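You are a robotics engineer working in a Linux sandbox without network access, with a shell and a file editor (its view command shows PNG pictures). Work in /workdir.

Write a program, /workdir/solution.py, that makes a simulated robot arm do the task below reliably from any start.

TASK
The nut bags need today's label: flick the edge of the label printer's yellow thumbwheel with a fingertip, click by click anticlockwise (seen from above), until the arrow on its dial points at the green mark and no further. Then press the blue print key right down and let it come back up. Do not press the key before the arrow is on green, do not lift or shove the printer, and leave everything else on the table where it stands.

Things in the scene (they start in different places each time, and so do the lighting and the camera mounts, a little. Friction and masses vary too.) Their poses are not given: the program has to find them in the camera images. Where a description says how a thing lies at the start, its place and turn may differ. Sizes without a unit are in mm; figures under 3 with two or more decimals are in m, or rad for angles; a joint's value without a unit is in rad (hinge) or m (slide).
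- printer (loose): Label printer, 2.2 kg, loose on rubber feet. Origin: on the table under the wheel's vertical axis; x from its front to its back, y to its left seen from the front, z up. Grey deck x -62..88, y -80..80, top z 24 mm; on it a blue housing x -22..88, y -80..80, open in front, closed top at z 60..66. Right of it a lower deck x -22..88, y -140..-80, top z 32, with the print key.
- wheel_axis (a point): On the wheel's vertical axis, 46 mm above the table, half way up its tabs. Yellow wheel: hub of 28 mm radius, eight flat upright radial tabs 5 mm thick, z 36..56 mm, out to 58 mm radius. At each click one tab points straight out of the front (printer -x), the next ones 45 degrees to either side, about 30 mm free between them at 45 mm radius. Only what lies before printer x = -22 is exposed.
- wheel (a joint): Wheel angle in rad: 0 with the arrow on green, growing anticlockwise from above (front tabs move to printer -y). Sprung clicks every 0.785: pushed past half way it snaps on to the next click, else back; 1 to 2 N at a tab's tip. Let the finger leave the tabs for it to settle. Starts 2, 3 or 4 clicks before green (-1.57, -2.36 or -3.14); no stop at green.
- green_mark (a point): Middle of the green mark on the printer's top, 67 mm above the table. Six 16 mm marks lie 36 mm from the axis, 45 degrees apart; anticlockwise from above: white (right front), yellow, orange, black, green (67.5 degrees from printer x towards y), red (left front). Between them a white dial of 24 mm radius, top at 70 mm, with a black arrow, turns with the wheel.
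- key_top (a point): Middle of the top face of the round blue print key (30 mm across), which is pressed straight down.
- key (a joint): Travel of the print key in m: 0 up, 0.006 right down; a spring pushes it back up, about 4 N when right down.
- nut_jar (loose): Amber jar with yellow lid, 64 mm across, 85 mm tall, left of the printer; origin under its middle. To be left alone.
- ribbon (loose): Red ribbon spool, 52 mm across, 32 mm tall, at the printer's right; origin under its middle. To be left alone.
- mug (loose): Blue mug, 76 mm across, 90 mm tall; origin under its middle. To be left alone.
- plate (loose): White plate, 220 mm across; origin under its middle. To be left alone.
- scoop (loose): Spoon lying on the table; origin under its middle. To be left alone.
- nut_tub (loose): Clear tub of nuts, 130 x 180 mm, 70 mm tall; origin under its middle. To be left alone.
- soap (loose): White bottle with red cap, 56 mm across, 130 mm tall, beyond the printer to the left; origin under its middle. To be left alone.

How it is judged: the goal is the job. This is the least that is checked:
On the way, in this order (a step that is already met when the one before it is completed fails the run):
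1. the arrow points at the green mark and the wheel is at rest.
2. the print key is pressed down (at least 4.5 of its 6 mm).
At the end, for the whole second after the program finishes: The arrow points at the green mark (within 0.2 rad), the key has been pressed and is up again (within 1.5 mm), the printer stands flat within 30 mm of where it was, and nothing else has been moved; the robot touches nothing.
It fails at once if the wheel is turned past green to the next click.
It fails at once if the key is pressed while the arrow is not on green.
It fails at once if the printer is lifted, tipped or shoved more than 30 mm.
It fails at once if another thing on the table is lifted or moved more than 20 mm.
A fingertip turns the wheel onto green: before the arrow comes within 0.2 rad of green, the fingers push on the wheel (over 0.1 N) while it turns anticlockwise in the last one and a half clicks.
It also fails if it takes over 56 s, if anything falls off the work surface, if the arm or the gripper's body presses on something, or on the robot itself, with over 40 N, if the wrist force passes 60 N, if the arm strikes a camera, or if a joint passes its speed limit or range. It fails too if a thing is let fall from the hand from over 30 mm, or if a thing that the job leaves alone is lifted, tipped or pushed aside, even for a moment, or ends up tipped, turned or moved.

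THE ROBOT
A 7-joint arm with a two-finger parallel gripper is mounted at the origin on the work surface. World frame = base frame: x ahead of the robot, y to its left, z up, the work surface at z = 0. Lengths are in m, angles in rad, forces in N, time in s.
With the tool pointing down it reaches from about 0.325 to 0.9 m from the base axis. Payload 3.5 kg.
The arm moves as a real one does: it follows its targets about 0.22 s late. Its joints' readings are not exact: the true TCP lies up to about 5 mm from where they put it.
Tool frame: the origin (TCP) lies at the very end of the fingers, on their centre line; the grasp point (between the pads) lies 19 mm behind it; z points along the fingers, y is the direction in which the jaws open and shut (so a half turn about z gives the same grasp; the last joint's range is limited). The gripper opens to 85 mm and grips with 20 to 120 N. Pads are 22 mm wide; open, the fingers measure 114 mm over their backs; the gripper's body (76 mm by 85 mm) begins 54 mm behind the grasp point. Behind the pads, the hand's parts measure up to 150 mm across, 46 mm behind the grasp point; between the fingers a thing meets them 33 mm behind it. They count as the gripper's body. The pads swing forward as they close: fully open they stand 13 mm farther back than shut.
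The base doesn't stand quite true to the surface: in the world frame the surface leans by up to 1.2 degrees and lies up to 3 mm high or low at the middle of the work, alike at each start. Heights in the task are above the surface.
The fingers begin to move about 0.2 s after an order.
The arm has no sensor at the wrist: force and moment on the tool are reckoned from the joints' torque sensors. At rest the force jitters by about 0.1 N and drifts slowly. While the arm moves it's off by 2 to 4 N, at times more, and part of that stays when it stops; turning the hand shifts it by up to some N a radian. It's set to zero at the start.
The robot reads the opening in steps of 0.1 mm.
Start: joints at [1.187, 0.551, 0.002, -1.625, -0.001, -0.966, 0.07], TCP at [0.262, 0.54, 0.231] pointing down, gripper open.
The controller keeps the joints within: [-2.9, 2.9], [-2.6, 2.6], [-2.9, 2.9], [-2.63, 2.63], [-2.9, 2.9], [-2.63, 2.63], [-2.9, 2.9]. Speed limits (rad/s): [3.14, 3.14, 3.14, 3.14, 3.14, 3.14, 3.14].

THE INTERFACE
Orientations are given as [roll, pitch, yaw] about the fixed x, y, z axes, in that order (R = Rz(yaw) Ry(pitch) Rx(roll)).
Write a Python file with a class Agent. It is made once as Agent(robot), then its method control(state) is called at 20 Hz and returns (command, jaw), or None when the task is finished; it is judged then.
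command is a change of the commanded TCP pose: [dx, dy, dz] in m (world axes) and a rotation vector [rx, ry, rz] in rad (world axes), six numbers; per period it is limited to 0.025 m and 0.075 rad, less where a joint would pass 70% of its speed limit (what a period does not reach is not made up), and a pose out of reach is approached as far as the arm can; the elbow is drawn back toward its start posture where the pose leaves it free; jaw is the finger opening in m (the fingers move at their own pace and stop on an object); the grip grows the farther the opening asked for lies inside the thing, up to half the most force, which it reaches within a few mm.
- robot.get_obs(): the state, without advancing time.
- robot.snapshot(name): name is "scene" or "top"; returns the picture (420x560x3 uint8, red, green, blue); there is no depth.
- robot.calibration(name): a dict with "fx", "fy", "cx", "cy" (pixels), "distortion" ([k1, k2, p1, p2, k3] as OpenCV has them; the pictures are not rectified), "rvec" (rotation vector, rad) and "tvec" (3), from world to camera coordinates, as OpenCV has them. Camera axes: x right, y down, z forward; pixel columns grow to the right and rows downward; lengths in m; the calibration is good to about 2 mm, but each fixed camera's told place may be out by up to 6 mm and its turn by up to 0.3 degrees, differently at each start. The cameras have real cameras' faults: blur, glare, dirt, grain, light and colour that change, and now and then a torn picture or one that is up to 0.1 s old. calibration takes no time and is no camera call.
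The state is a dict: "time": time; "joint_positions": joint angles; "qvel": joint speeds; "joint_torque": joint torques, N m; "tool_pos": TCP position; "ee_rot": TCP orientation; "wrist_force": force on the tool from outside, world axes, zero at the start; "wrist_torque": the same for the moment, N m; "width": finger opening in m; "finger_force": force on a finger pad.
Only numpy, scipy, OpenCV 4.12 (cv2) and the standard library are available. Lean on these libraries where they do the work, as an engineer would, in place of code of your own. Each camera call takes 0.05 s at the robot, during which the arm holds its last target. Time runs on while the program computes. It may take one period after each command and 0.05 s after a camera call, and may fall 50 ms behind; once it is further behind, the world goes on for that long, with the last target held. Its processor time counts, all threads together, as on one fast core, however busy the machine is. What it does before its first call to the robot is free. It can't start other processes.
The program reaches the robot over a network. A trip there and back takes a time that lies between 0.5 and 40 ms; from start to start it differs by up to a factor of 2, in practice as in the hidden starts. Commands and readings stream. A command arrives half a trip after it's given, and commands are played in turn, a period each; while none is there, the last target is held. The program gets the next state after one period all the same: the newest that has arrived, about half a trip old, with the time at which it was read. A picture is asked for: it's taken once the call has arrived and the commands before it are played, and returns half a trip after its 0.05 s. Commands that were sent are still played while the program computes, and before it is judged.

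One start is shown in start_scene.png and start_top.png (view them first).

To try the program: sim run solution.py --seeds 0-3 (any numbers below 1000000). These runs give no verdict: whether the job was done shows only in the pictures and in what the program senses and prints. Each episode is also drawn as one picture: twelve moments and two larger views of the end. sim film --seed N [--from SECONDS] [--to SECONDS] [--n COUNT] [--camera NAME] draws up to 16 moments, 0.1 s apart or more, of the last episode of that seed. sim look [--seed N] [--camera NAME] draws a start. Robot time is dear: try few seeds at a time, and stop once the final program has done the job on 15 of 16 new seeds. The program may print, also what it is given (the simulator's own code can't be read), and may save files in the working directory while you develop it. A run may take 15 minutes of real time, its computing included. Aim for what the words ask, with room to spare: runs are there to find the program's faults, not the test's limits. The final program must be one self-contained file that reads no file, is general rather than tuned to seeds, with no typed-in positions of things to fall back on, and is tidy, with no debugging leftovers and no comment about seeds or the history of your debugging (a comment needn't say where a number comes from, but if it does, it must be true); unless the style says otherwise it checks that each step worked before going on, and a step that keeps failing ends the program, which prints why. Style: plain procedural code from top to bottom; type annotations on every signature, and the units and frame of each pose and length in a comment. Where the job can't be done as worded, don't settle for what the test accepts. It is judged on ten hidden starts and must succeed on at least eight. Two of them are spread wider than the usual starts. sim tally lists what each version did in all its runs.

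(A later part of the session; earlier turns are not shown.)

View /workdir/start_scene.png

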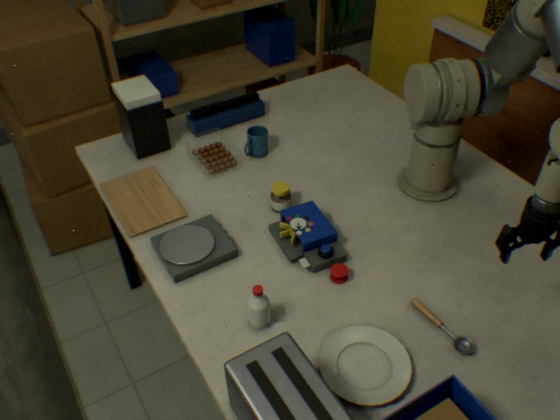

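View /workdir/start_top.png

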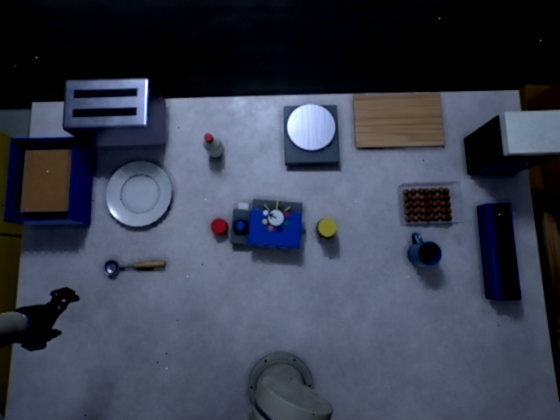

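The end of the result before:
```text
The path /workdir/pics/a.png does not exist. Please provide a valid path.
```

```bash
cd /workdir; sim film --seed 1 --from 26 --to 32.4 --n 12
```

View /workdir/pics/film_9_1.png

```text
picture: /workdir/pics/part_0_1.png
```

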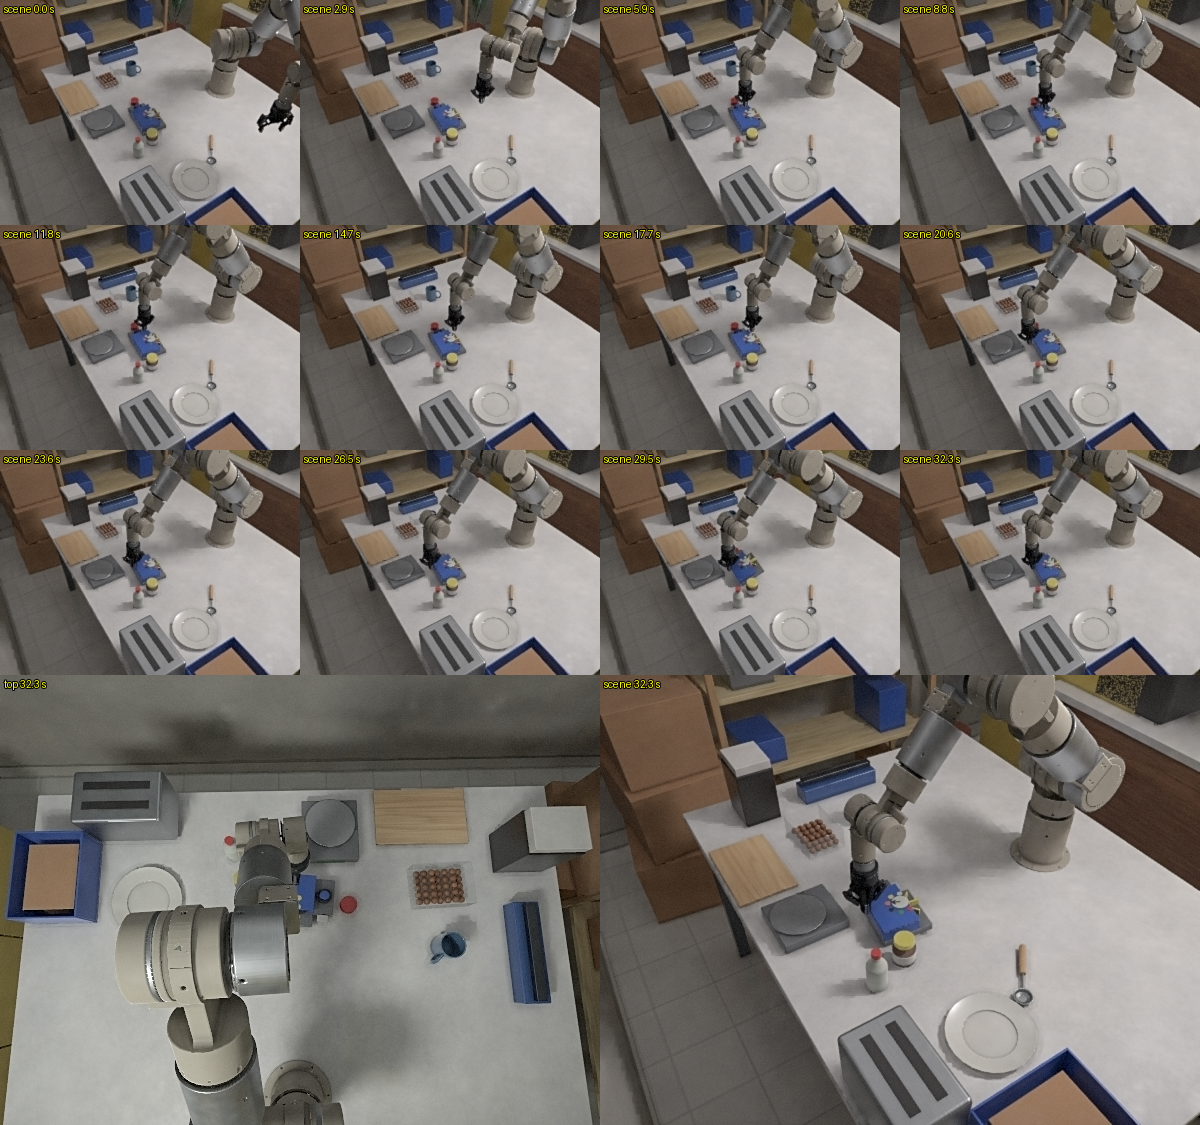

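View /workdir/pics/part_0_1.png

```bash
cd /workdir; python3 - <<'E'
import cv2,numpy as np
a=cv2.imread('pics/film_9_1.png')[840:950,815:935];b=cv2.imread('pics/film_8_1.png')[820:930,845:965]
cv2.imwrite('pics/a.png',(255*(cv2.resize(np.hstack([a,b]),None,fx=7,fy=7,interpolation=cv2.INTER_CUBIC)/255)**.7).astype(np.uint8))
E
```

View /workdir/pics/a.png

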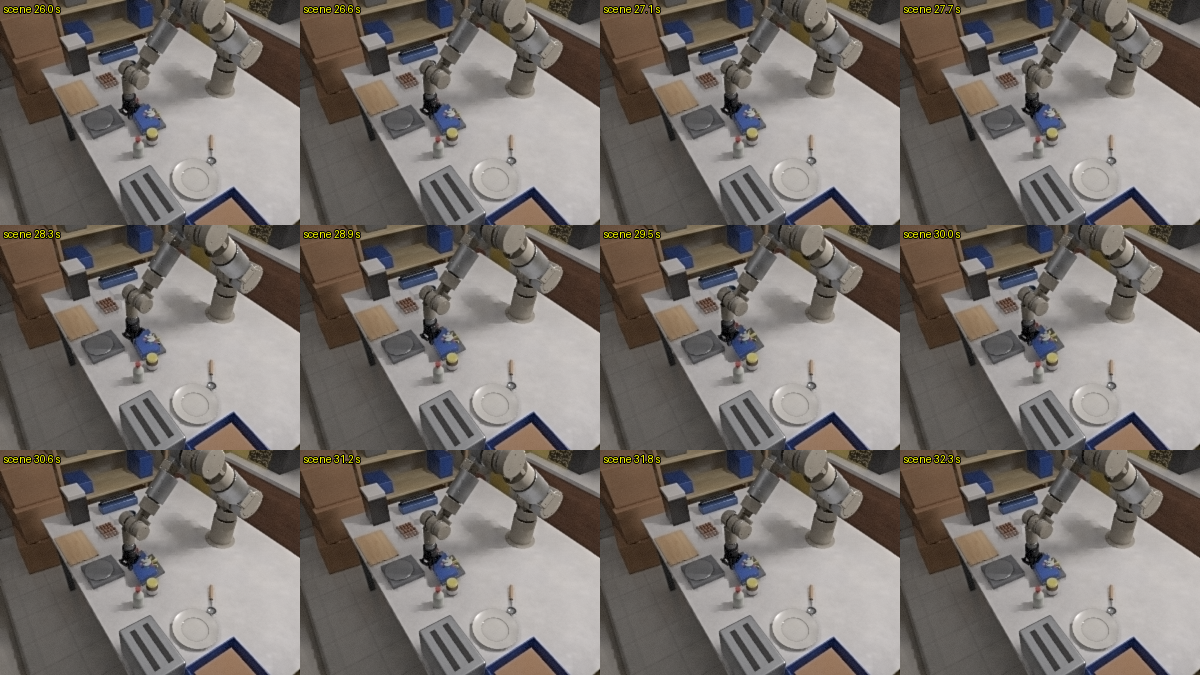

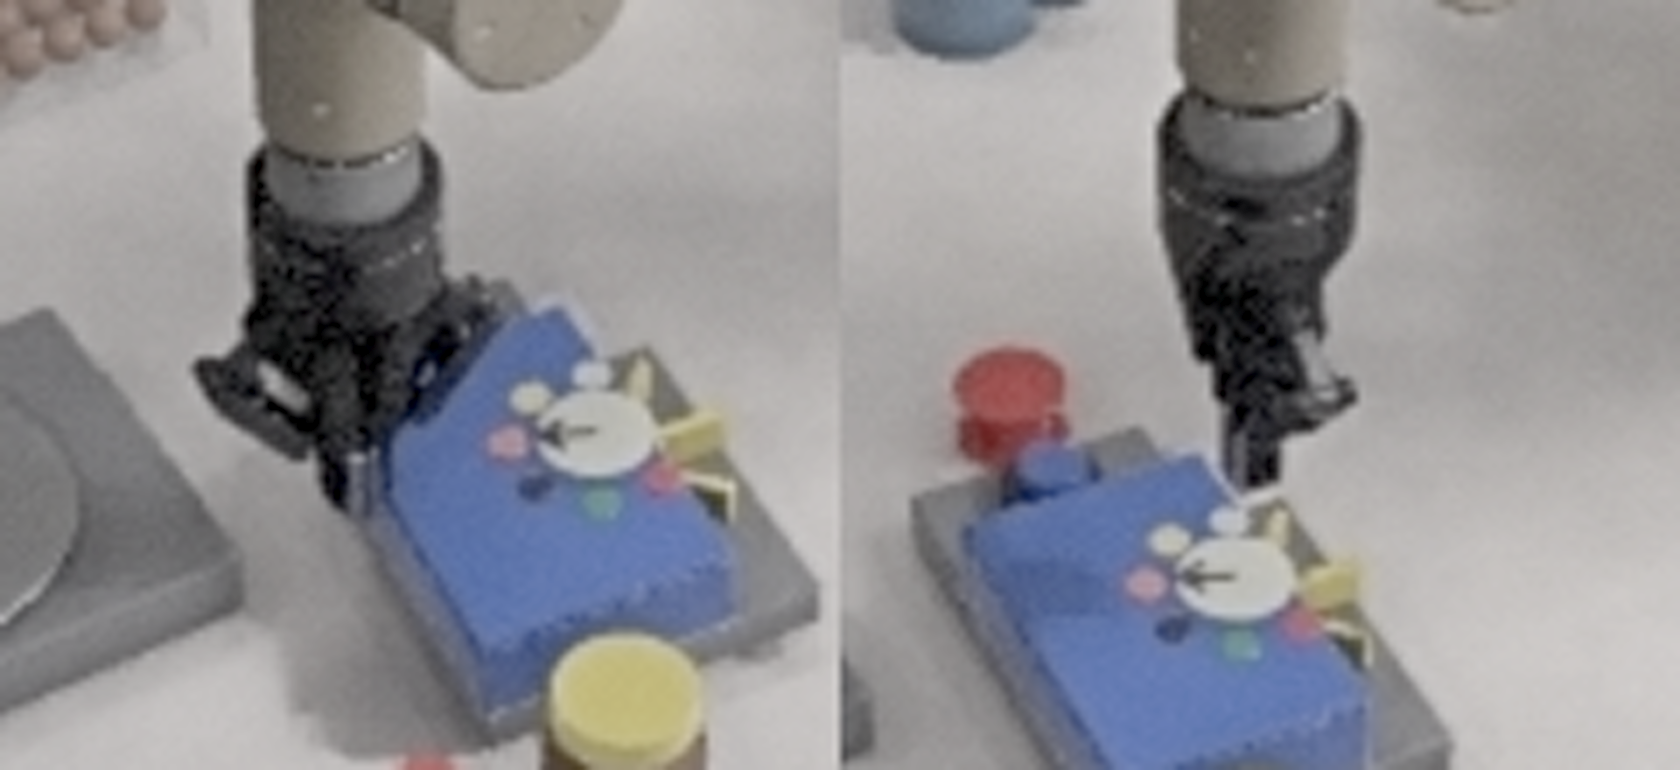

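```bash
cd /workdir; python3 - <<'E'
import pickle,glob,numpy as np
np.set_printoptions(linewidth=200,precision=2,suppress=True)
for f in sorted(glob.glob('data/e_*')):
    pose,L,_=pickle.load(open(f,'rb'));d=np.diff(L[:,1:4],axis=0);n=np.linalg.norm(d,axis=1)
    for i in np.where(abs(n-.004)<1e-7)[0]:
        u=-d[i]/.004;print('adv',np.diff(L[i-7:i+5,4:7]@u)*1000);print('  F',-L[i-6:i+5,7:10]@u)
    print(np.unique(np.diff(L[:,0]).round(3)))
E
cat > solution.py <<'E'
"""Turn the label printer's thumbwheel to the green mark, then press its print key.

The cameras find the printer, three light touches on its housing fix its place for the arm,
and the shut fingertips move the wheel on like a gear tooth, one click a stroke. The arrow
is read after every stroke, and the key is pressed only when it has been seen on green.

Units: m, rad, N, s. World frame: the robot's base, z up. Printer frame: origin on the table
under the wheel's axis, x to the back, y to the left, z up. A "pose" is the printer frame's
[x, y, z (m), yaw (rad)] in the world frame.
"""
from types import SimpleNamespace
from typing import Any, Generator, Optional

import cv2
import numpy as np
from numpy.typing import ArrayLike
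from scipy.optimize import least_squares
from scipy.spatial.transform import Rotation
from scipy.special import ndtr

Array = np.ndarray
Order = tuple[Array, float]  # TCP pose change (m, rad, world axes) and jaw opening (m)
Steps = Generator[Order, None, Any]  # a routine that yields one order each control period

# The printer's build: m and rad, printer frame.
HOUSING_FRONT, HOUSING_BACK, HOUSING_SIDE, HOUSING_TOP = -0.022, 0.088, 0.080, 0.066
KEY_DECK_SIDE, KEY_DECK_TOP, KEY_RADIUS, KEY_TRAVEL = -0.140, 0.032, 0.015, 0.006
MARK_RING, MARK_RADIUS, MARK_TOP = 0.036, 0.008, 0.067
DIAL_RADIUS, DIAL_TOP, TAB_TOP = 0.024, 0.070, 0.056
CLICK = np.pi / 4
GREEN_ANGLE = np.radians(67.5)
MARK_ANGLES = GREEN_ANGLE + CLICK * np.arange(-4, 2)
# Rough RGB of the six marks, the dial, the housing and the deck.
COLOURS = np.array([(220, 220, 220), (210, 180, 60), (210, 100, 50), (15, 15, 25), (20, 130, 60),
                    (170, 25, 40), (220, 220, 220), (15, 45, 150), (55, 55, 55)])

# The fingertips' paths: m, printer frame.
PAD_HALF_WIDTH = 0.011
STAND_OFF = 0.022  # room left before a housing face for the cameras' error
CLEAR_Z = 0.085  # above every part of the printer
TOUCH_Z = 0.059  # beside the housing's top plate, above the tabs
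STROKE_X, STROKE_Y, STROKE_Z = -0.054, 0.020, 0.045  # from +y to -y, mid-gap to mid-gap
TRAVEL_Z = 0.200  # above the things round the printer

PERIOD = 0.05  # s
SETTLE = 0.45  # s for the arm to catch up with its target
FAST, SLOW, STROKE_SPEED, CREEP = 0.25, 0.10, 0.035, 0.010  # mean TCP speeds, m/s
TURN_SPEED = 0.85  # mean, rad/s
TOUCH_FORCE, PUSH_FORCE, KEY_FORCE, CRASH_FORCE = 2.5, 7.0, 8.0, 18.0  # rises in force, N
MIN_MATCH = 0.6  # least correlation between a picture and the model that is believed
TRIES = 3


# ---------------------------------------------------------------- geometry

def turn(yaw: float) -> Array:
    """Rotation matrix for yaw (rad) about z."""
    return Rotation.from_euler("z", yaw).as_matrix()


def wrap(angle: float, cycle: float = 2 * np.pi) -> float:
    """The angle (rad) brought to within half a cycle (rad) of zero."""
    return (angle + cycle / 2) % cycle - cycle / 2


def to_world(pose: Array, points: ArrayLike) -> Array:
    """Points (m) from the printer frame to the world frame."""
    return np.asarray(points) @ turn(pose[3]).T + pose[:3]


def grid(xs: tuple[float, float], ys: tuple[float, float], z: float, pitch: float) -> Array:
    """A level grid of points, x along its columns and y along its rows (m, the caller's frame)."""
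    x, y = np.meshgrid(*(np.arange(low, high + pitch / 2, pitch) for low, high in (xs, ys)))
    return np.dstack([x, y, np.full_like(x, z)])


# ---------------------------------------------------------------- seeing

def open_camera(robot: Any, name: str) -> SimpleNamespace:
    """A camera's calibration, its place (m, world), last picture and the pose it sees the printer at."""
    cal = robot.calibration(name)
    rvec, tvec = np.array(cal["rvec"], float), np.array(cal["tvec"], float)
    matrix = np.array([[cal["fx"], 0, cal["cx"]], [0, cal["fy"], cal["cy"]], [0, 0, 1]])
    return SimpleNamespace(name=name, model=(rvec, tvec, matrix, np.array(cal["distortion"], float)),
                           place=-cv2.Rodrigues(rvec)[0].T @ tvec, picture=None, pose=None)


def take_picture(robot: Any, camera: SimpleNamespace) -> None:
    """Keep the median of three frames, which drops a torn one and some of the grain."""
    frames = [robot.snapshot(camera.name) for _ in range(3)]
    camera.picture = np.median(frames, axis=0).astype(np.float32)


def sample(camera: SimpleNamespace, points: Array) -> Array:
    """The last picture's RGB at a grid of points (m, world)."""
    pixels = cv2.projectPoints(points.reshape(-1, 3), *camera.model)[0]
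    pixels = pixels.reshape(*points.shape[:2], 2).astype(np.float32)
    return cv2.remap(camera.picture, pixels, None, cv2.INTER_CUBIC, borderMode=cv2.BORDER_REPLICATE)


def tints(rgb: Array) -> Array:
    """Brightness (at half weight), redness and blueness of an RGB image."""
    red, green, blue = np.moveaxis(rgb, -1, 0)
    return np.dstack([(red + green + blue) / 6, red - green, blue - (red + green) / 2]).astype(np.float32)


def draw_disc(points: Array, centre: ArrayLike, radius: float, blur: float) -> Array:
    """How far a blurred disc covers each point, 0..1 (all m, printer frame)."""
    return ndtr((radius - np.linalg.norm(points[..., :2] - centre, axis=-1)) / blur)


def draw_arrow(points: Array, angle: float, blur: float) -> Array:
    """How far the arrow, at angle (rad from printer x), covers each point (m, printer frame)."""
    along, across, _ = np.moveaxis(points @ turn(angle), -1, 0)
    folded = np.stack([along, abs(across)], axis=-1)
    tip = np.array([0.021, 0.0])  # m from the dial's middle, along and across the arrow
    gaps = []
    for line in (np.array([-0.021, 0.0]), np.array([-0.008, 0.007])):  # shaft and barb, m from the tip
        share = np.clip((folded - tip) @ line / (line @ line), 0, 1)
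        gaps.append(np.linalg.norm(folded - tip - share[..., None] * line, axis=-1))
    return np.exp(-0.5 * (np.minimum(*gaps) / blur) ** 2)


def draw_top(points: Array, blur: float) -> Array:
    """The share of each part listed in COLOURS at each point (m, printer frame; blur in m)."""
    x, y = points[..., 0], points[..., 1]
    spots = [draw_disc(points, MARK_RING * turn(angle)[:2, 0], MARK_RADIUS, blur) for angle in MARK_ANGLES]
    spots.append(draw_disc(points, (0, 0), DIAL_RADIUS, blur))
    rest = 1 - sum(spots)
    housing = ndtr(np.min([x - HOUSING_FRONT, HOUSING_BACK - x, HOUSING_SIDE - abs(y)], axis=0) / blur)
    return np.stack(spots + [rest * housing, rest * (1 - housing)], axis=-1)


def search_table(cameras: list[SimpleNamespace]) -> tuple[float, Array]:
    """Match the printer's top over the table ahead, at every turn: correlation and rough pose."""
    pitch = 0.004  # m
    table = grid((0.15, 1.0), (-0.55, 0.55), MARK_TOP, pitch)  # m, world
    patch = grid((-0.06, 0.06), (-0.06, 0.06), 0.0, pitch)  # m from the wheel's axis, world axes
    views = [tints(sample(camera, table)) for camera in cameras]
    half = len(patch) // 2
    found = []
    for yaw in np.radians(np.arange(0, 360, 10)):
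        model = tints(draw_top(patch @ turn(yaw), 0.003) @ COLOURS)
        # Widening the peaks lets them meet although the cameras disagree a little.
        maps = [cv2.dilate(cv2.matchTemplate(view, model, cv2.TM_CCOEFF_NORMED), np.ones((3, 3)))
                for view in views]
        _, match, _, (column, row) = cv2.minMaxLoc(np.mean(maps, axis=0))
        found.append((match, np.array([*table[row + half, column + half, :2], 0.0, yaw])))
    return found[int(np.argmax([match for match, _ in found]))]


def misfit(place: Array, points: Array, seen: Array, blur: float) -> Array:
    """RGB errors of the model at place [x, y (m), yaw (rad)] over points (m), all in the world frame.

    Each part's colour is solved for, so the light doesn't matter.
    """
    local = (points - [place[0], place[1], 0.0]) @ turn(place[2])  # m, printer frame
    arrows = [draw_arrow(local, angle, blur) for angle in MARK_ANGLES[:3]]
    parts = np.column_stack([draw_top(local, blur), *arrows])
    return (parts @ np.linalg.lstsq(parts, seen, rcond=None)[0] - seen).ravel()


def fit_marks(camera: SimpleNamespace, pose: Array) -> tuple[float, Array]:
    """Refine a rough pose on the dial and its marks: the share of the picture explained, and the pose."""
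    patch = grid((HOUSING_FRONT + 0.002, 0.05), (-0.05, 0.05), MARK_TOP, 0.002)  # m, printer frame
    for blur in (0.004, 0.002, 0.002):  # m
        points = to_world(pose, patch)
        seen = sample(camera, points).reshape(-1, 3)
        fit = least_squares(misfit, pose[[0, 1, 3]], args=(points.reshape(-1, 3), seen, blur),
                            x_scale=[0.001, 0.001, 0.03], ftol=1e-3, max_nfev=10)
        pose = np.array([fit.x[0], fit.x[1], 0.0, fit.x[2]])
    return 1 - fit.fun.var() / seen.var(axis=0).mean(), pose


def align_edges(camera: SimpleNamespace, pose: Array) -> Array:
    """The pose with its yaw set so that the printer's long edges run along its axes."""
    pitch, reach = 0.0015, 0.105  # m
    patch = grid((-reach, reach), (-reach, reach), HOUSING_TOP, pitch)  # m, printer frame
    view = sample(camera, to_world(pose, patch))
    outline = (patch[..., 0] > HOUSING_FRONT - 0.012) * (1 - draw_disc(patch, (0, 0), 0.052, pitch))
    middle = (len(patch) - 1) / 2
    offsets = np.arange(-4, 4.1, 0.2)  # degrees
    sharpness = []
    for offset in offsets:
        spin = cv2.getRotationMatrix2D((middle, middle), offset, 1)
        turned = cv2.warpAffine(view, spin, view.shape[:2], flags=cv2.INTER_CUBIC,
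                                borderMode=cv2.BORDER_REPLICATE)
        slopes = [(np.gradient(turned, axis=axis) * outline[..., None]).sum(axis=1 - axis) for axis in (0, 1)]
        sharpness.append(np.square(slopes).sum())
    return pose + [0, 0, 0, np.radians(offsets[np.argmax(sharpness)])]


def find_printer(robot: Any, cameras: list[SimpleNamespace]) -> list[SimpleNamespace]:
    """The cameras that see the printer, each with its own pose of it filled in."""
    for _ in range(TRIES):
        for camera in cameras:
            take_picture(robot, camera)
        match, rough = search_table(cameras)
        if match < MIN_MATCH:
            continue
        seeing = []
        for camera in cameras:
            explained, pose = fit_marks(camera, rough)
            if explained > 0.7:
                camera.pose = align_edges(camera, pose)
                seeing.append(camera)
        if seeing:
            return seeing
    raise RuntimeError("the printer was not found in the pictures")


def find_key(robot: Any, cameras: list[SimpleNamespace]) -> Array:
    """The middle of the blue disc on the lower deck: [x, y] in m, printer frame."""
    pitch, reach = 0.001, KEY_RADIUS + 0.007  # m
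    # The key's top is sought half way between its deck and the housing's top (m, printer frame).
    deck = grid((HOUSING_FRONT, HOUSING_BACK), (KEY_DECK_SIDE, -HOUSING_SIDE),
                (KEY_DECK_TOP + HOUSING_TOP) / 2, pitch)
    model = draw_disc(grid((-reach, reach), (-reach, reach), 0.0, pitch), (0, 0), KEY_RADIUS, 0.002)
    half = len(model) // 2
    for _ in range(TRIES):
        maps = [cv2.matchTemplate(tints(sample(camera, to_world(camera.pose, deck)))[..., 2],
                                  model.astype(np.float32), cv2.TM_CCOEFF_NORMED) for camera in cameras]
        for scores in maps:  # the top camera comes first: the key's height matters least to it
            _, match, _, (column, row) = cv2.minMaxLoc(scores)
            if match > MIN_MATCH:
                return deck[row + half, column + half, :2]
        for camera in cameras:
            take_picture(robot, camera)
    raise RuntimeError("the print key was not found in the pictures")


def read_arrow(cameras: list[SimpleNamespace]) -> Optional[int]:
    """Clicks left to green (negative beyond it) in the clearest last picture; None if in doubt."""
    patch = grid((-0.024, 0.024), (-0.024, 0.024), DIAL_TOP, 0.001)  # m, printer frame
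    inner = patch[3:-3, 3:-3]
    face = (np.linalg.norm(inner[..., :2], axis=-1) < DIAL_RADIUS - 0.0035).astype(np.float32)
    angles = np.radians(np.arange(-180, 180, 5))  # of the wheel, 0 on green
    models = [draw_arrow(inner, GREEN_ANGLE + angle, 0.0025).astype(np.float32) for angle in angles]
    brush = cv2.getStructuringElement(cv2.MORPH_ELLIPSE, (17, 17))
    matches = []
    for camera in cameras:
        grey = sample(camera, to_world(camera.pose, patch))[..., :2].mean(axis=-1)
        lines = cv2.morphologyEx(grey, cv2.MORPH_BLACKHAT, brush)  # keeps thin dark lines, not shadows
        matches.append([np.nan_to_num(cv2.matchTemplate(lines, model, cv2.TM_CCOEFF_NORMED, mask=face),
                                      posinf=0.0).max() for model in models])
    best = np.max(matches, axis=0)
    angle = angles[np.argmax(best)]
    if best.max() < MIN_MATCH or abs(wrap(angle, CLICK)) > 0.2:
        return None
    return int(round(2 - wrap(angle + 2 * CLICK) / CLICK))


# ---------------------------------------------------------------- moving

def step(arm: SimpleNamespace, shift: Array, spin: float = 0.0) -> Steps:
    """For one period, shift the target (m, world) and spin it (rad about z), jaws shut."""
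    arm.target = arm.target + shift
    arm.yaw += spin
    yield np.array([*shift, 0.0, 0.0, spin]), 0.0


def wait(arm: SimpleNamespace, seconds: float = SETTLE) -> Steps:
    """Hold the target."""
    for _ in range(round(seconds / PERIOD)):
        yield from step(arm, np.zeros(3))


def move(arm: SimpleNamespace, goal: Array, speed: float = SLOW, yaw: Optional[float] = None,
         limit: float = CRASH_FORCE) -> Steps:
    """Go straight to goal (m, world) and yaw (rad, world); give up if the force changes by limit (N)."""
    shift, spin = goal - arm.target, 0.0 if yaw is None else yaw - arm.yaw
    seconds = max(np.linalg.norm(shift) / speed, abs(spin) / TURN_SPEED, 0.4)
    progress = (1 - np.cos(np.linspace(0, np.pi, int(seconds / PERIOD) + 2))) / 2
    free = np.array(arm.state["wrist_force"])
    for share in np.diff(progress):
        yield from step(arm, shift * share, spin * share)
        if np.linalg.norm(arm.state["wrist_force"] - free) > limit:
            raise RuntimeError("the hand ran into something")


def lift(arm: SimpleNamespace, z: float, speed: float = SLOW, limit: float = CRASH_FORCE) -> Steps:
    """Go straight up or down to z (m, world)."""
    yield from move(arm, np.array([*arm.target[:2], z]), speed, limit=limit)


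def hand_yaw(pose: Array, angle: float) -> float:
    """The yaw (rad, world) that lays tool x at angle (rad) to printer x, the last joint near mid-range."""
    bearing = np.arctan2(pose[1], pose[0])
    return bearing + wrap(pose[3] + angle - bearing, np.pi)


def creep(arm: SimpleNamespace, goal: Array, speed: float = CREEP) -> Steps:
    """Feel toward goal (m, world). On contact back off and return the TCP there (m, world), else None."""
    length = np.linalg.norm(goal - arm.target)  # m
    way = (goal - arm.target) / length
    count = int(np.ceil(length / (speed * PERIOD)))
    forces, places = [], []  # N against the motion, m along it
    for _ in range(count):
        yield from step(arm, way * length / count)
        forces.append(-np.dot(arm.state["wrist_force"], way))
        places.append(np.dot(arm.state["tool_pos"], way))
        if len(forces) < 7:
            continue
        # The force wanders while the arm moves, so a small rise counts only if the TCP is held back too.
        risen = forces[-1] - np.median(forces[-10:-4]) > TOUCH_FORCE
        held = places[-1] - places[-2] < 0.7 * speed * PERIOD
        if (risen and held) or forces[-1] - np.median(forces) > PUSH_FORCE:
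            contact = np.array(arm.state["tool_pos"])
            yield from step(arm, -way * (np.dot(arm.target - contact, way) + 0.003))
            yield from wait(arm, 0.3)
            return contact
    return None


def dip(arm: SimpleNamespace, pose: Array, point: Array, rim: float, yaw: float) -> Steps:
    """Lower the fingertips past the height rim to point (both m, printer frame); False if blocked."""
    yield from move(arm, to_world(pose, [*point[:2], CLEAR_Z]), yaw=yaw)
    yield from lift(arm, pose[2] + rim + 0.005)
    yield from wait(arm, 0.25)
    contact = yield from creep(arm, to_world(pose, point), 1.6 * CREEP)
    yield from wait(arm, 0.2)
    return contact is None


# ---------------------------------------------------------------- the job

def touch_top(arm: SimpleNamespace, pose: Array) -> Steps:
    """Return the pose with its height corrected by a touch on the housing's top, clear of the marks."""
    spot = to_world(pose, [0.045, -0.055, HOUSING_TOP])  # m, world
    margin = np.array([0.0, 0.0, 0.015])  # m, world
    yield from move(arm, np.array([*spot[:2], arm.target[2]]), FAST, hand_yaw(pose, 0.0))
    yield from move(arm, spot + margin, 1.5 * SLOW)
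    yield from wait(arm, 0.7)
    if arm.state["width"] > 0.003:
        raise RuntimeError("the fingers did not shut")
    arm.target = np.array(arm.state["tool_pos"])  # at rest: count the target from the arm's own reading
    contact = yield from creep(arm, spot - margin)
    if contact is None:
        raise RuntimeError("the housing's top was not felt where it was seen")
    return pose + [0, 0, contact[2] - spot[2], 0]


def touch_face(arm: SimpleNamespace, pose: Array, spot: Array, angle: float) -> Steps:
    """Return the pose corrected by a touch on the housing at spot (m), heading at angle (rad, printer frame).

    The pads' edges lead, because the fingers give way in the direction in which they open.
    """
    way = turn(angle)[:, 0]  # printer frame
    expected = spot - PAD_HALF_WIDTH * way  # TCP at contact, m, printer frame
    if not (yield from dip(arm, pose, expected - STAND_OFF * way, HOUSING_TOP, hand_yaw(pose, angle))):
        raise RuntimeError("there is no room for the fingers beside the housing")
    contact = yield from creep(arm, to_world(pose, expected + STAND_OFF * way))
    if contact is None:
        raise RuntimeError("the housing's face was not felt where it was seen")
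    heading = turn(pose[3]) @ way  # world frame
    yield from move(arm, arm.target - 0.005 * heading)
    yield from lift(arm, pose[2] + CLEAR_Z)
    return pose + [*heading * np.dot(contact - to_world(pose, expected), heading), 0]


def feel_printer(arm: SimpleNamespace, pose: Array) -> Steps:
    """Return the pose as the arm measures it, from the housing's top, front and right side."""
    pose = yield from touch_top(arm, pose)
    yield from lift(arm, pose[2] + CLEAR_Z)
    front = np.array([HOUSING_FRONT, -0.066, TOUCH_Z])  # m, printer frame, right of the tabs
    side = np.array([0.005, -HOUSING_SIDE, TOUCH_Z])  # m, printer frame
    pose = yield from touch_face(arm, pose, front, 0.0)
    pose = yield from touch_face(arm, pose, side, np.pi / 2)
    return pose


def flick(arm: SimpleNamespace, pose: Array) -> Steps:
    """Dip in left of the front tab, carry it one click to the right and rise out of the tabs."""
    entry = np.array([STROKE_X, STROKE_Y, STROKE_Z])  # m, printer frame
    if (yield from dip(arm, pose, entry, TAB_TOP, hand_yaw(pose, np.pi / 2))):
        yield from move(arm, to_world(pose, [STROKE_X, -STROKE_Y, STROKE_Z]), STROKE_SPEED)
        yield from wait(arm, 0.15)
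    yield from lift(arm, pose[2] + CLEAR_Z)


def look_at_dial(robot: Any, arm: SimpleNamespace, cameras: list[SimpleNamespace], pose: Array) -> Steps:
    """Take the hand out of view and return the clicks left to green, read twice alike."""
    near = cameras[-1]  # the scene camera looks in under the hand
    away = (pose[:3] - near.place) * [1, 1, 0]
    behind = to_world(pose, [0, 0, 0.110]) + 0.035 * away / np.linalg.norm(away)  # m, world
    above = np.array([*behind[:2], TRAVEL_Z])  # m, world
    aside = above + 0.6 * (arm.home - above)  # m, world: the arm is out of the top camera's way too
    for path, using in (([behind], [near]), ([above, aside], cameras)):
        for point in path:
            yield from move(arm, point, 2 * SLOW)
        yield from wait(arm, 0.3)
        readings = []
        for _ in range(TRIES):
            for camera in using:
                take_picture(robot, camera)
            readings.append(read_arrow(using))
            if readings[-1] is not None and readings[-2:].count(readings[-1]) == 2:
                for point in path[:-1]:
                    yield from move(arm, point, FAST)
                return readings[-1]
    raise RuntimeError("the arrow cannot be read at rest on a click")


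def turn_wheel(robot: Any, arm: SimpleNamespace, cameras: list[SimpleNamespace], pose: Array) -> Steps:
    """Flick and look until the arrow is on green. Return the pose, felt anew after a stroke that missed."""
    left = read_arrow(cameras)
    if left is None:
        left = yield from look_at_dial(robot, arm, cameras, pose)
    misses = 0
    while left > 0:
        print(f"clicks to green: {left}")
        yield from flick(arm, pose)
        before, left = left, (yield from look_at_dial(robot, arm, cameras, pose))
        if left >= before:
            misses += 1
            if misses == TRIES:
                raise RuntimeError("the wheel does not click on")
            pose = yield from feel_printer(arm, pose)
    if left < 0:
        raise RuntimeError("the arrow is past green")
    print("the arrow is on green")
    return pose


def press_key(arm: SimpleNamespace, pose: Array, key: Array) -> Steps:
    """Press the key at [x, y] (m, printer frame) onto its stop, then let it up."""
    yield from move(arm, to_world(pose, [*key, CLEAR_Z]), 1.5 * SLOW, hand_yaw(pose, np.pi / 2))
    yield from lift(arm, pose[2] + TOUCH_Z)
    yield from wait(arm)
    stride = np.array([0.0, 0.0, 0.7 * CREEP * PERIOD])  # m a period, world
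    forces = [arm.state["wrist_force"][2]]  # N, upward
    while forces[-1] - np.median(forces[:16]) < KEY_FORCE:
        if arm.target[2] < pose[2] + KEY_DECK_TOP:
            raise RuntimeError("the key was not felt where it was seen")
        yield from step(arm, -stride)
        forces.append(arm.state["wrist_force"][2])
    yield from wait(arm, 0.2)
    yield from lift(arm, pose[2] + TOUCH_Z, CREEP, np.inf)
    print("the key was pressed and let up")


def do_job(robot: Any, arm: SimpleNamespace) -> Steps:
    """The whole task, ending with the hand raised clear."""
    arm.home = np.array(arm.state["tool_pos"])  # m, world
    arm.target, arm.yaw = arm.home, float(arm.state["ee_rot"][2])  # commanded TCP: m and rad, world
    try:
        cameras = find_printer(robot, [open_camera(robot, name) for name in ("top", "scene")])
        key = find_key(robot, cameras)
        pose = np.mean([camera.pose for camera in cameras], axis=0)
        pose = yield from feel_printer(arm, pose)
        pose = yield from turn_wheel(robot, arm, cameras, pose)
        yield from press_key(arm, pose, key)
    except RuntimeError as reason:
        print(f"stopped: {reason}")
    yield from lift(arm, max(TRAVEL_Z, arm.target[2]), FAST, np.inf)
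    yield from wait(arm)


class Agent:
    """Plays do_job, one order each control period."""

    def __init__(self, robot: Any) -> None:
        self.arm = SimpleNamespace(state=None)
        self.job = do_job(robot, self.arm)

    def control(self, state: dict[str, Any]) -> Optional[Order]:
        self.arm.state = state
        return next(self.job, None)
E
cat > offline.py <<'E'
import pickle,glob,time,numpy as np,re
src=open('solution.py').read().replace("    if best.max() < MIN","    print('   arrow',np.degrees(angle).round(),best.max().round(2),best[abs(wrap(angles-angle))>.5].max().round(2))\n    if best.max() < MIN").replace("            if match > MIN_MATCH:","            print('   key',round(match,2))\n            if match > MIN_MATCH:")
exec(src)
class R:
    def __init__(s,d): s.d=d;s.i=0
    def calibration(s,n): return s.d[n+'_cal']
    def snapshot(s,n): s.i+=1;return s.d[n][s.i%len(s.d[n])]
for f in sorted(glob.glob('data/p_*')):
    r=R(pickle.load(open(f,'rb')));t=time.process_time()
    cs=find_printer(r,[open_camera(r,n) for n in('top','scene')]);t1=time.process_time()
    for c in cs: print(c.name,(c.pose[:2]*1000).round(1),np.degrees(c.pose[3]).round(2),find_key(r,[c]),read_arrow([c]))
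    print(t1-t,time.process_time()-t1)
E
python3 offline.py
```

```text
adv [ 0.5   0.5   0.5   0.5   0.51  0.5   0.3   0.03  0.04 -0.   -0.04]
  F [ 3.01  2.88  2.54  2.91  3.06  3.28  9.7  12.45 18.14 18.67 12.75]
adv [ 0.53  0.54  0.51  0.51  0.51  0.53  0.2   0.08  0.13 -0.   -0.1 ]
  F [0.66 0.05 0.15 0.66 1.19 1.5  3.93 4.85 6.87 6.97 5.42]
adv [ 0.51  0.5   0.49  0.37  0.03  0.02  0.01  0.01  0.02 -0.01 -0.02]
  F [ 6.95  7.1   6.79  7.5   8.23  9.46 10.69 12.16 13.59 12.98 11.82]
adv [ 0.51  0.51  0.51  0.5   0.22  0.03  0.01  0.03  0.04 -0.01 -0.02]
  F [-1.65 -1.4  -1.46 -1.4  -0.76  0.65  1.79  3.19  4.71  4.79  3.3 ]
[0.05]
adv [ 0.49  0.51  0.5   0.49  0.51  0.5   0.18  0.06  0.01  0.01 -0.04]
  F [-0.21  0.11 -0.38 -0.23 -0.05  0.4   3.78 10.67 12.92 13.51  7.98]
adv [ 0.5   0.51  0.51  0.5   0.14  0.05  0.07  0.08  0.09  0.   -0.03]
  F [-1.62 -1.04 -1.03 -1.23  0.3   0.67  1.98  2.96  3.91  3.94  3.62]
adv [ 0.49  0.51  0.5   0.43  0.02  0.03  0.02  0.04  0.03  0.14 -0.02]
  F [ 6.97  6.25  6.34  6.6   7.96  9.24 10.99 12.96 14.16 13.04 11.98]
adv [ 0.49  0.5   0.49  0.5   0.26  0.02  0.03  0.02  0.03 -0.02 -0.02]
  F [-3.62 -4.06 -4.12 -4.69 -3.01 -1.96  0.45  2.01  3.65  3.19  1.39]
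[0.05]
   key 0.96
   arrow -180.0 0.9 0.66
top [561.1  44.4] 344.94 [ 0.035 -0.109] 4
   key 0.6
   arrow -180.0 0.92 0.67
scene [564.   49.3] 346.21 [ 0.032 -0.113] 4
2.076427447 0.27946455000000014
   key 0.94
   arrow -135.0 0.9 0.69
top [537.5 -69.1] 116.73 [ 0.033 -0.11 ] 3
   key 0.79
   arrow -135.0 0.94 0.74
scene [534.1 -54.8] 116.81 [ 0.033 -0.11 ] 3
2.201446249 0.30618990800000034
   key 0.82
   arrow -90.0 0.92 0.73
top [601.7  -1.4] 145.2 [ 0.035 -0.108] 2
   key 0.77
   arrow -85.0 0.93 0.78
scene [588.3  -2. ] 145.45 [ 0.034 -0.107] 2
2.160154533 0.29980891499999984
   key 0.97
   arrow -90.0 0.89 0.66
top [555.7  27.9] 353.69 [ 0.032 -0.11 ] 2
   key 0.66
   arrow -95.0 0.93 0.71
scene [566.5  27.4] 358.4 [ 0.024 -0.112] 2
2.0866064590000004 0.29988255499999994
   key 0.97
   arrow -135.0 0.89 0.68
top [530.   92.9] 132.56 [ 0.035 -0.109] 3
   key 0.89
   arrow -140.0 0.92 0.74
scene [530.5  92.4] 133.13 [ 0.032 -0.105] 3
2.0271707689999996 0.29963508400000016
   key 0.95
   arrow -180.0 0.9 0.69
top [501.1  -3.8] 94.73 [ 0.034 -0.109] 4
   key 0.9
   arrow -175.0 0.93 0.77
scene [502.9  -9.7] 94.74 [ 0.036 -0.109] 4
1.9543257270000005 0.29487274599999935
```

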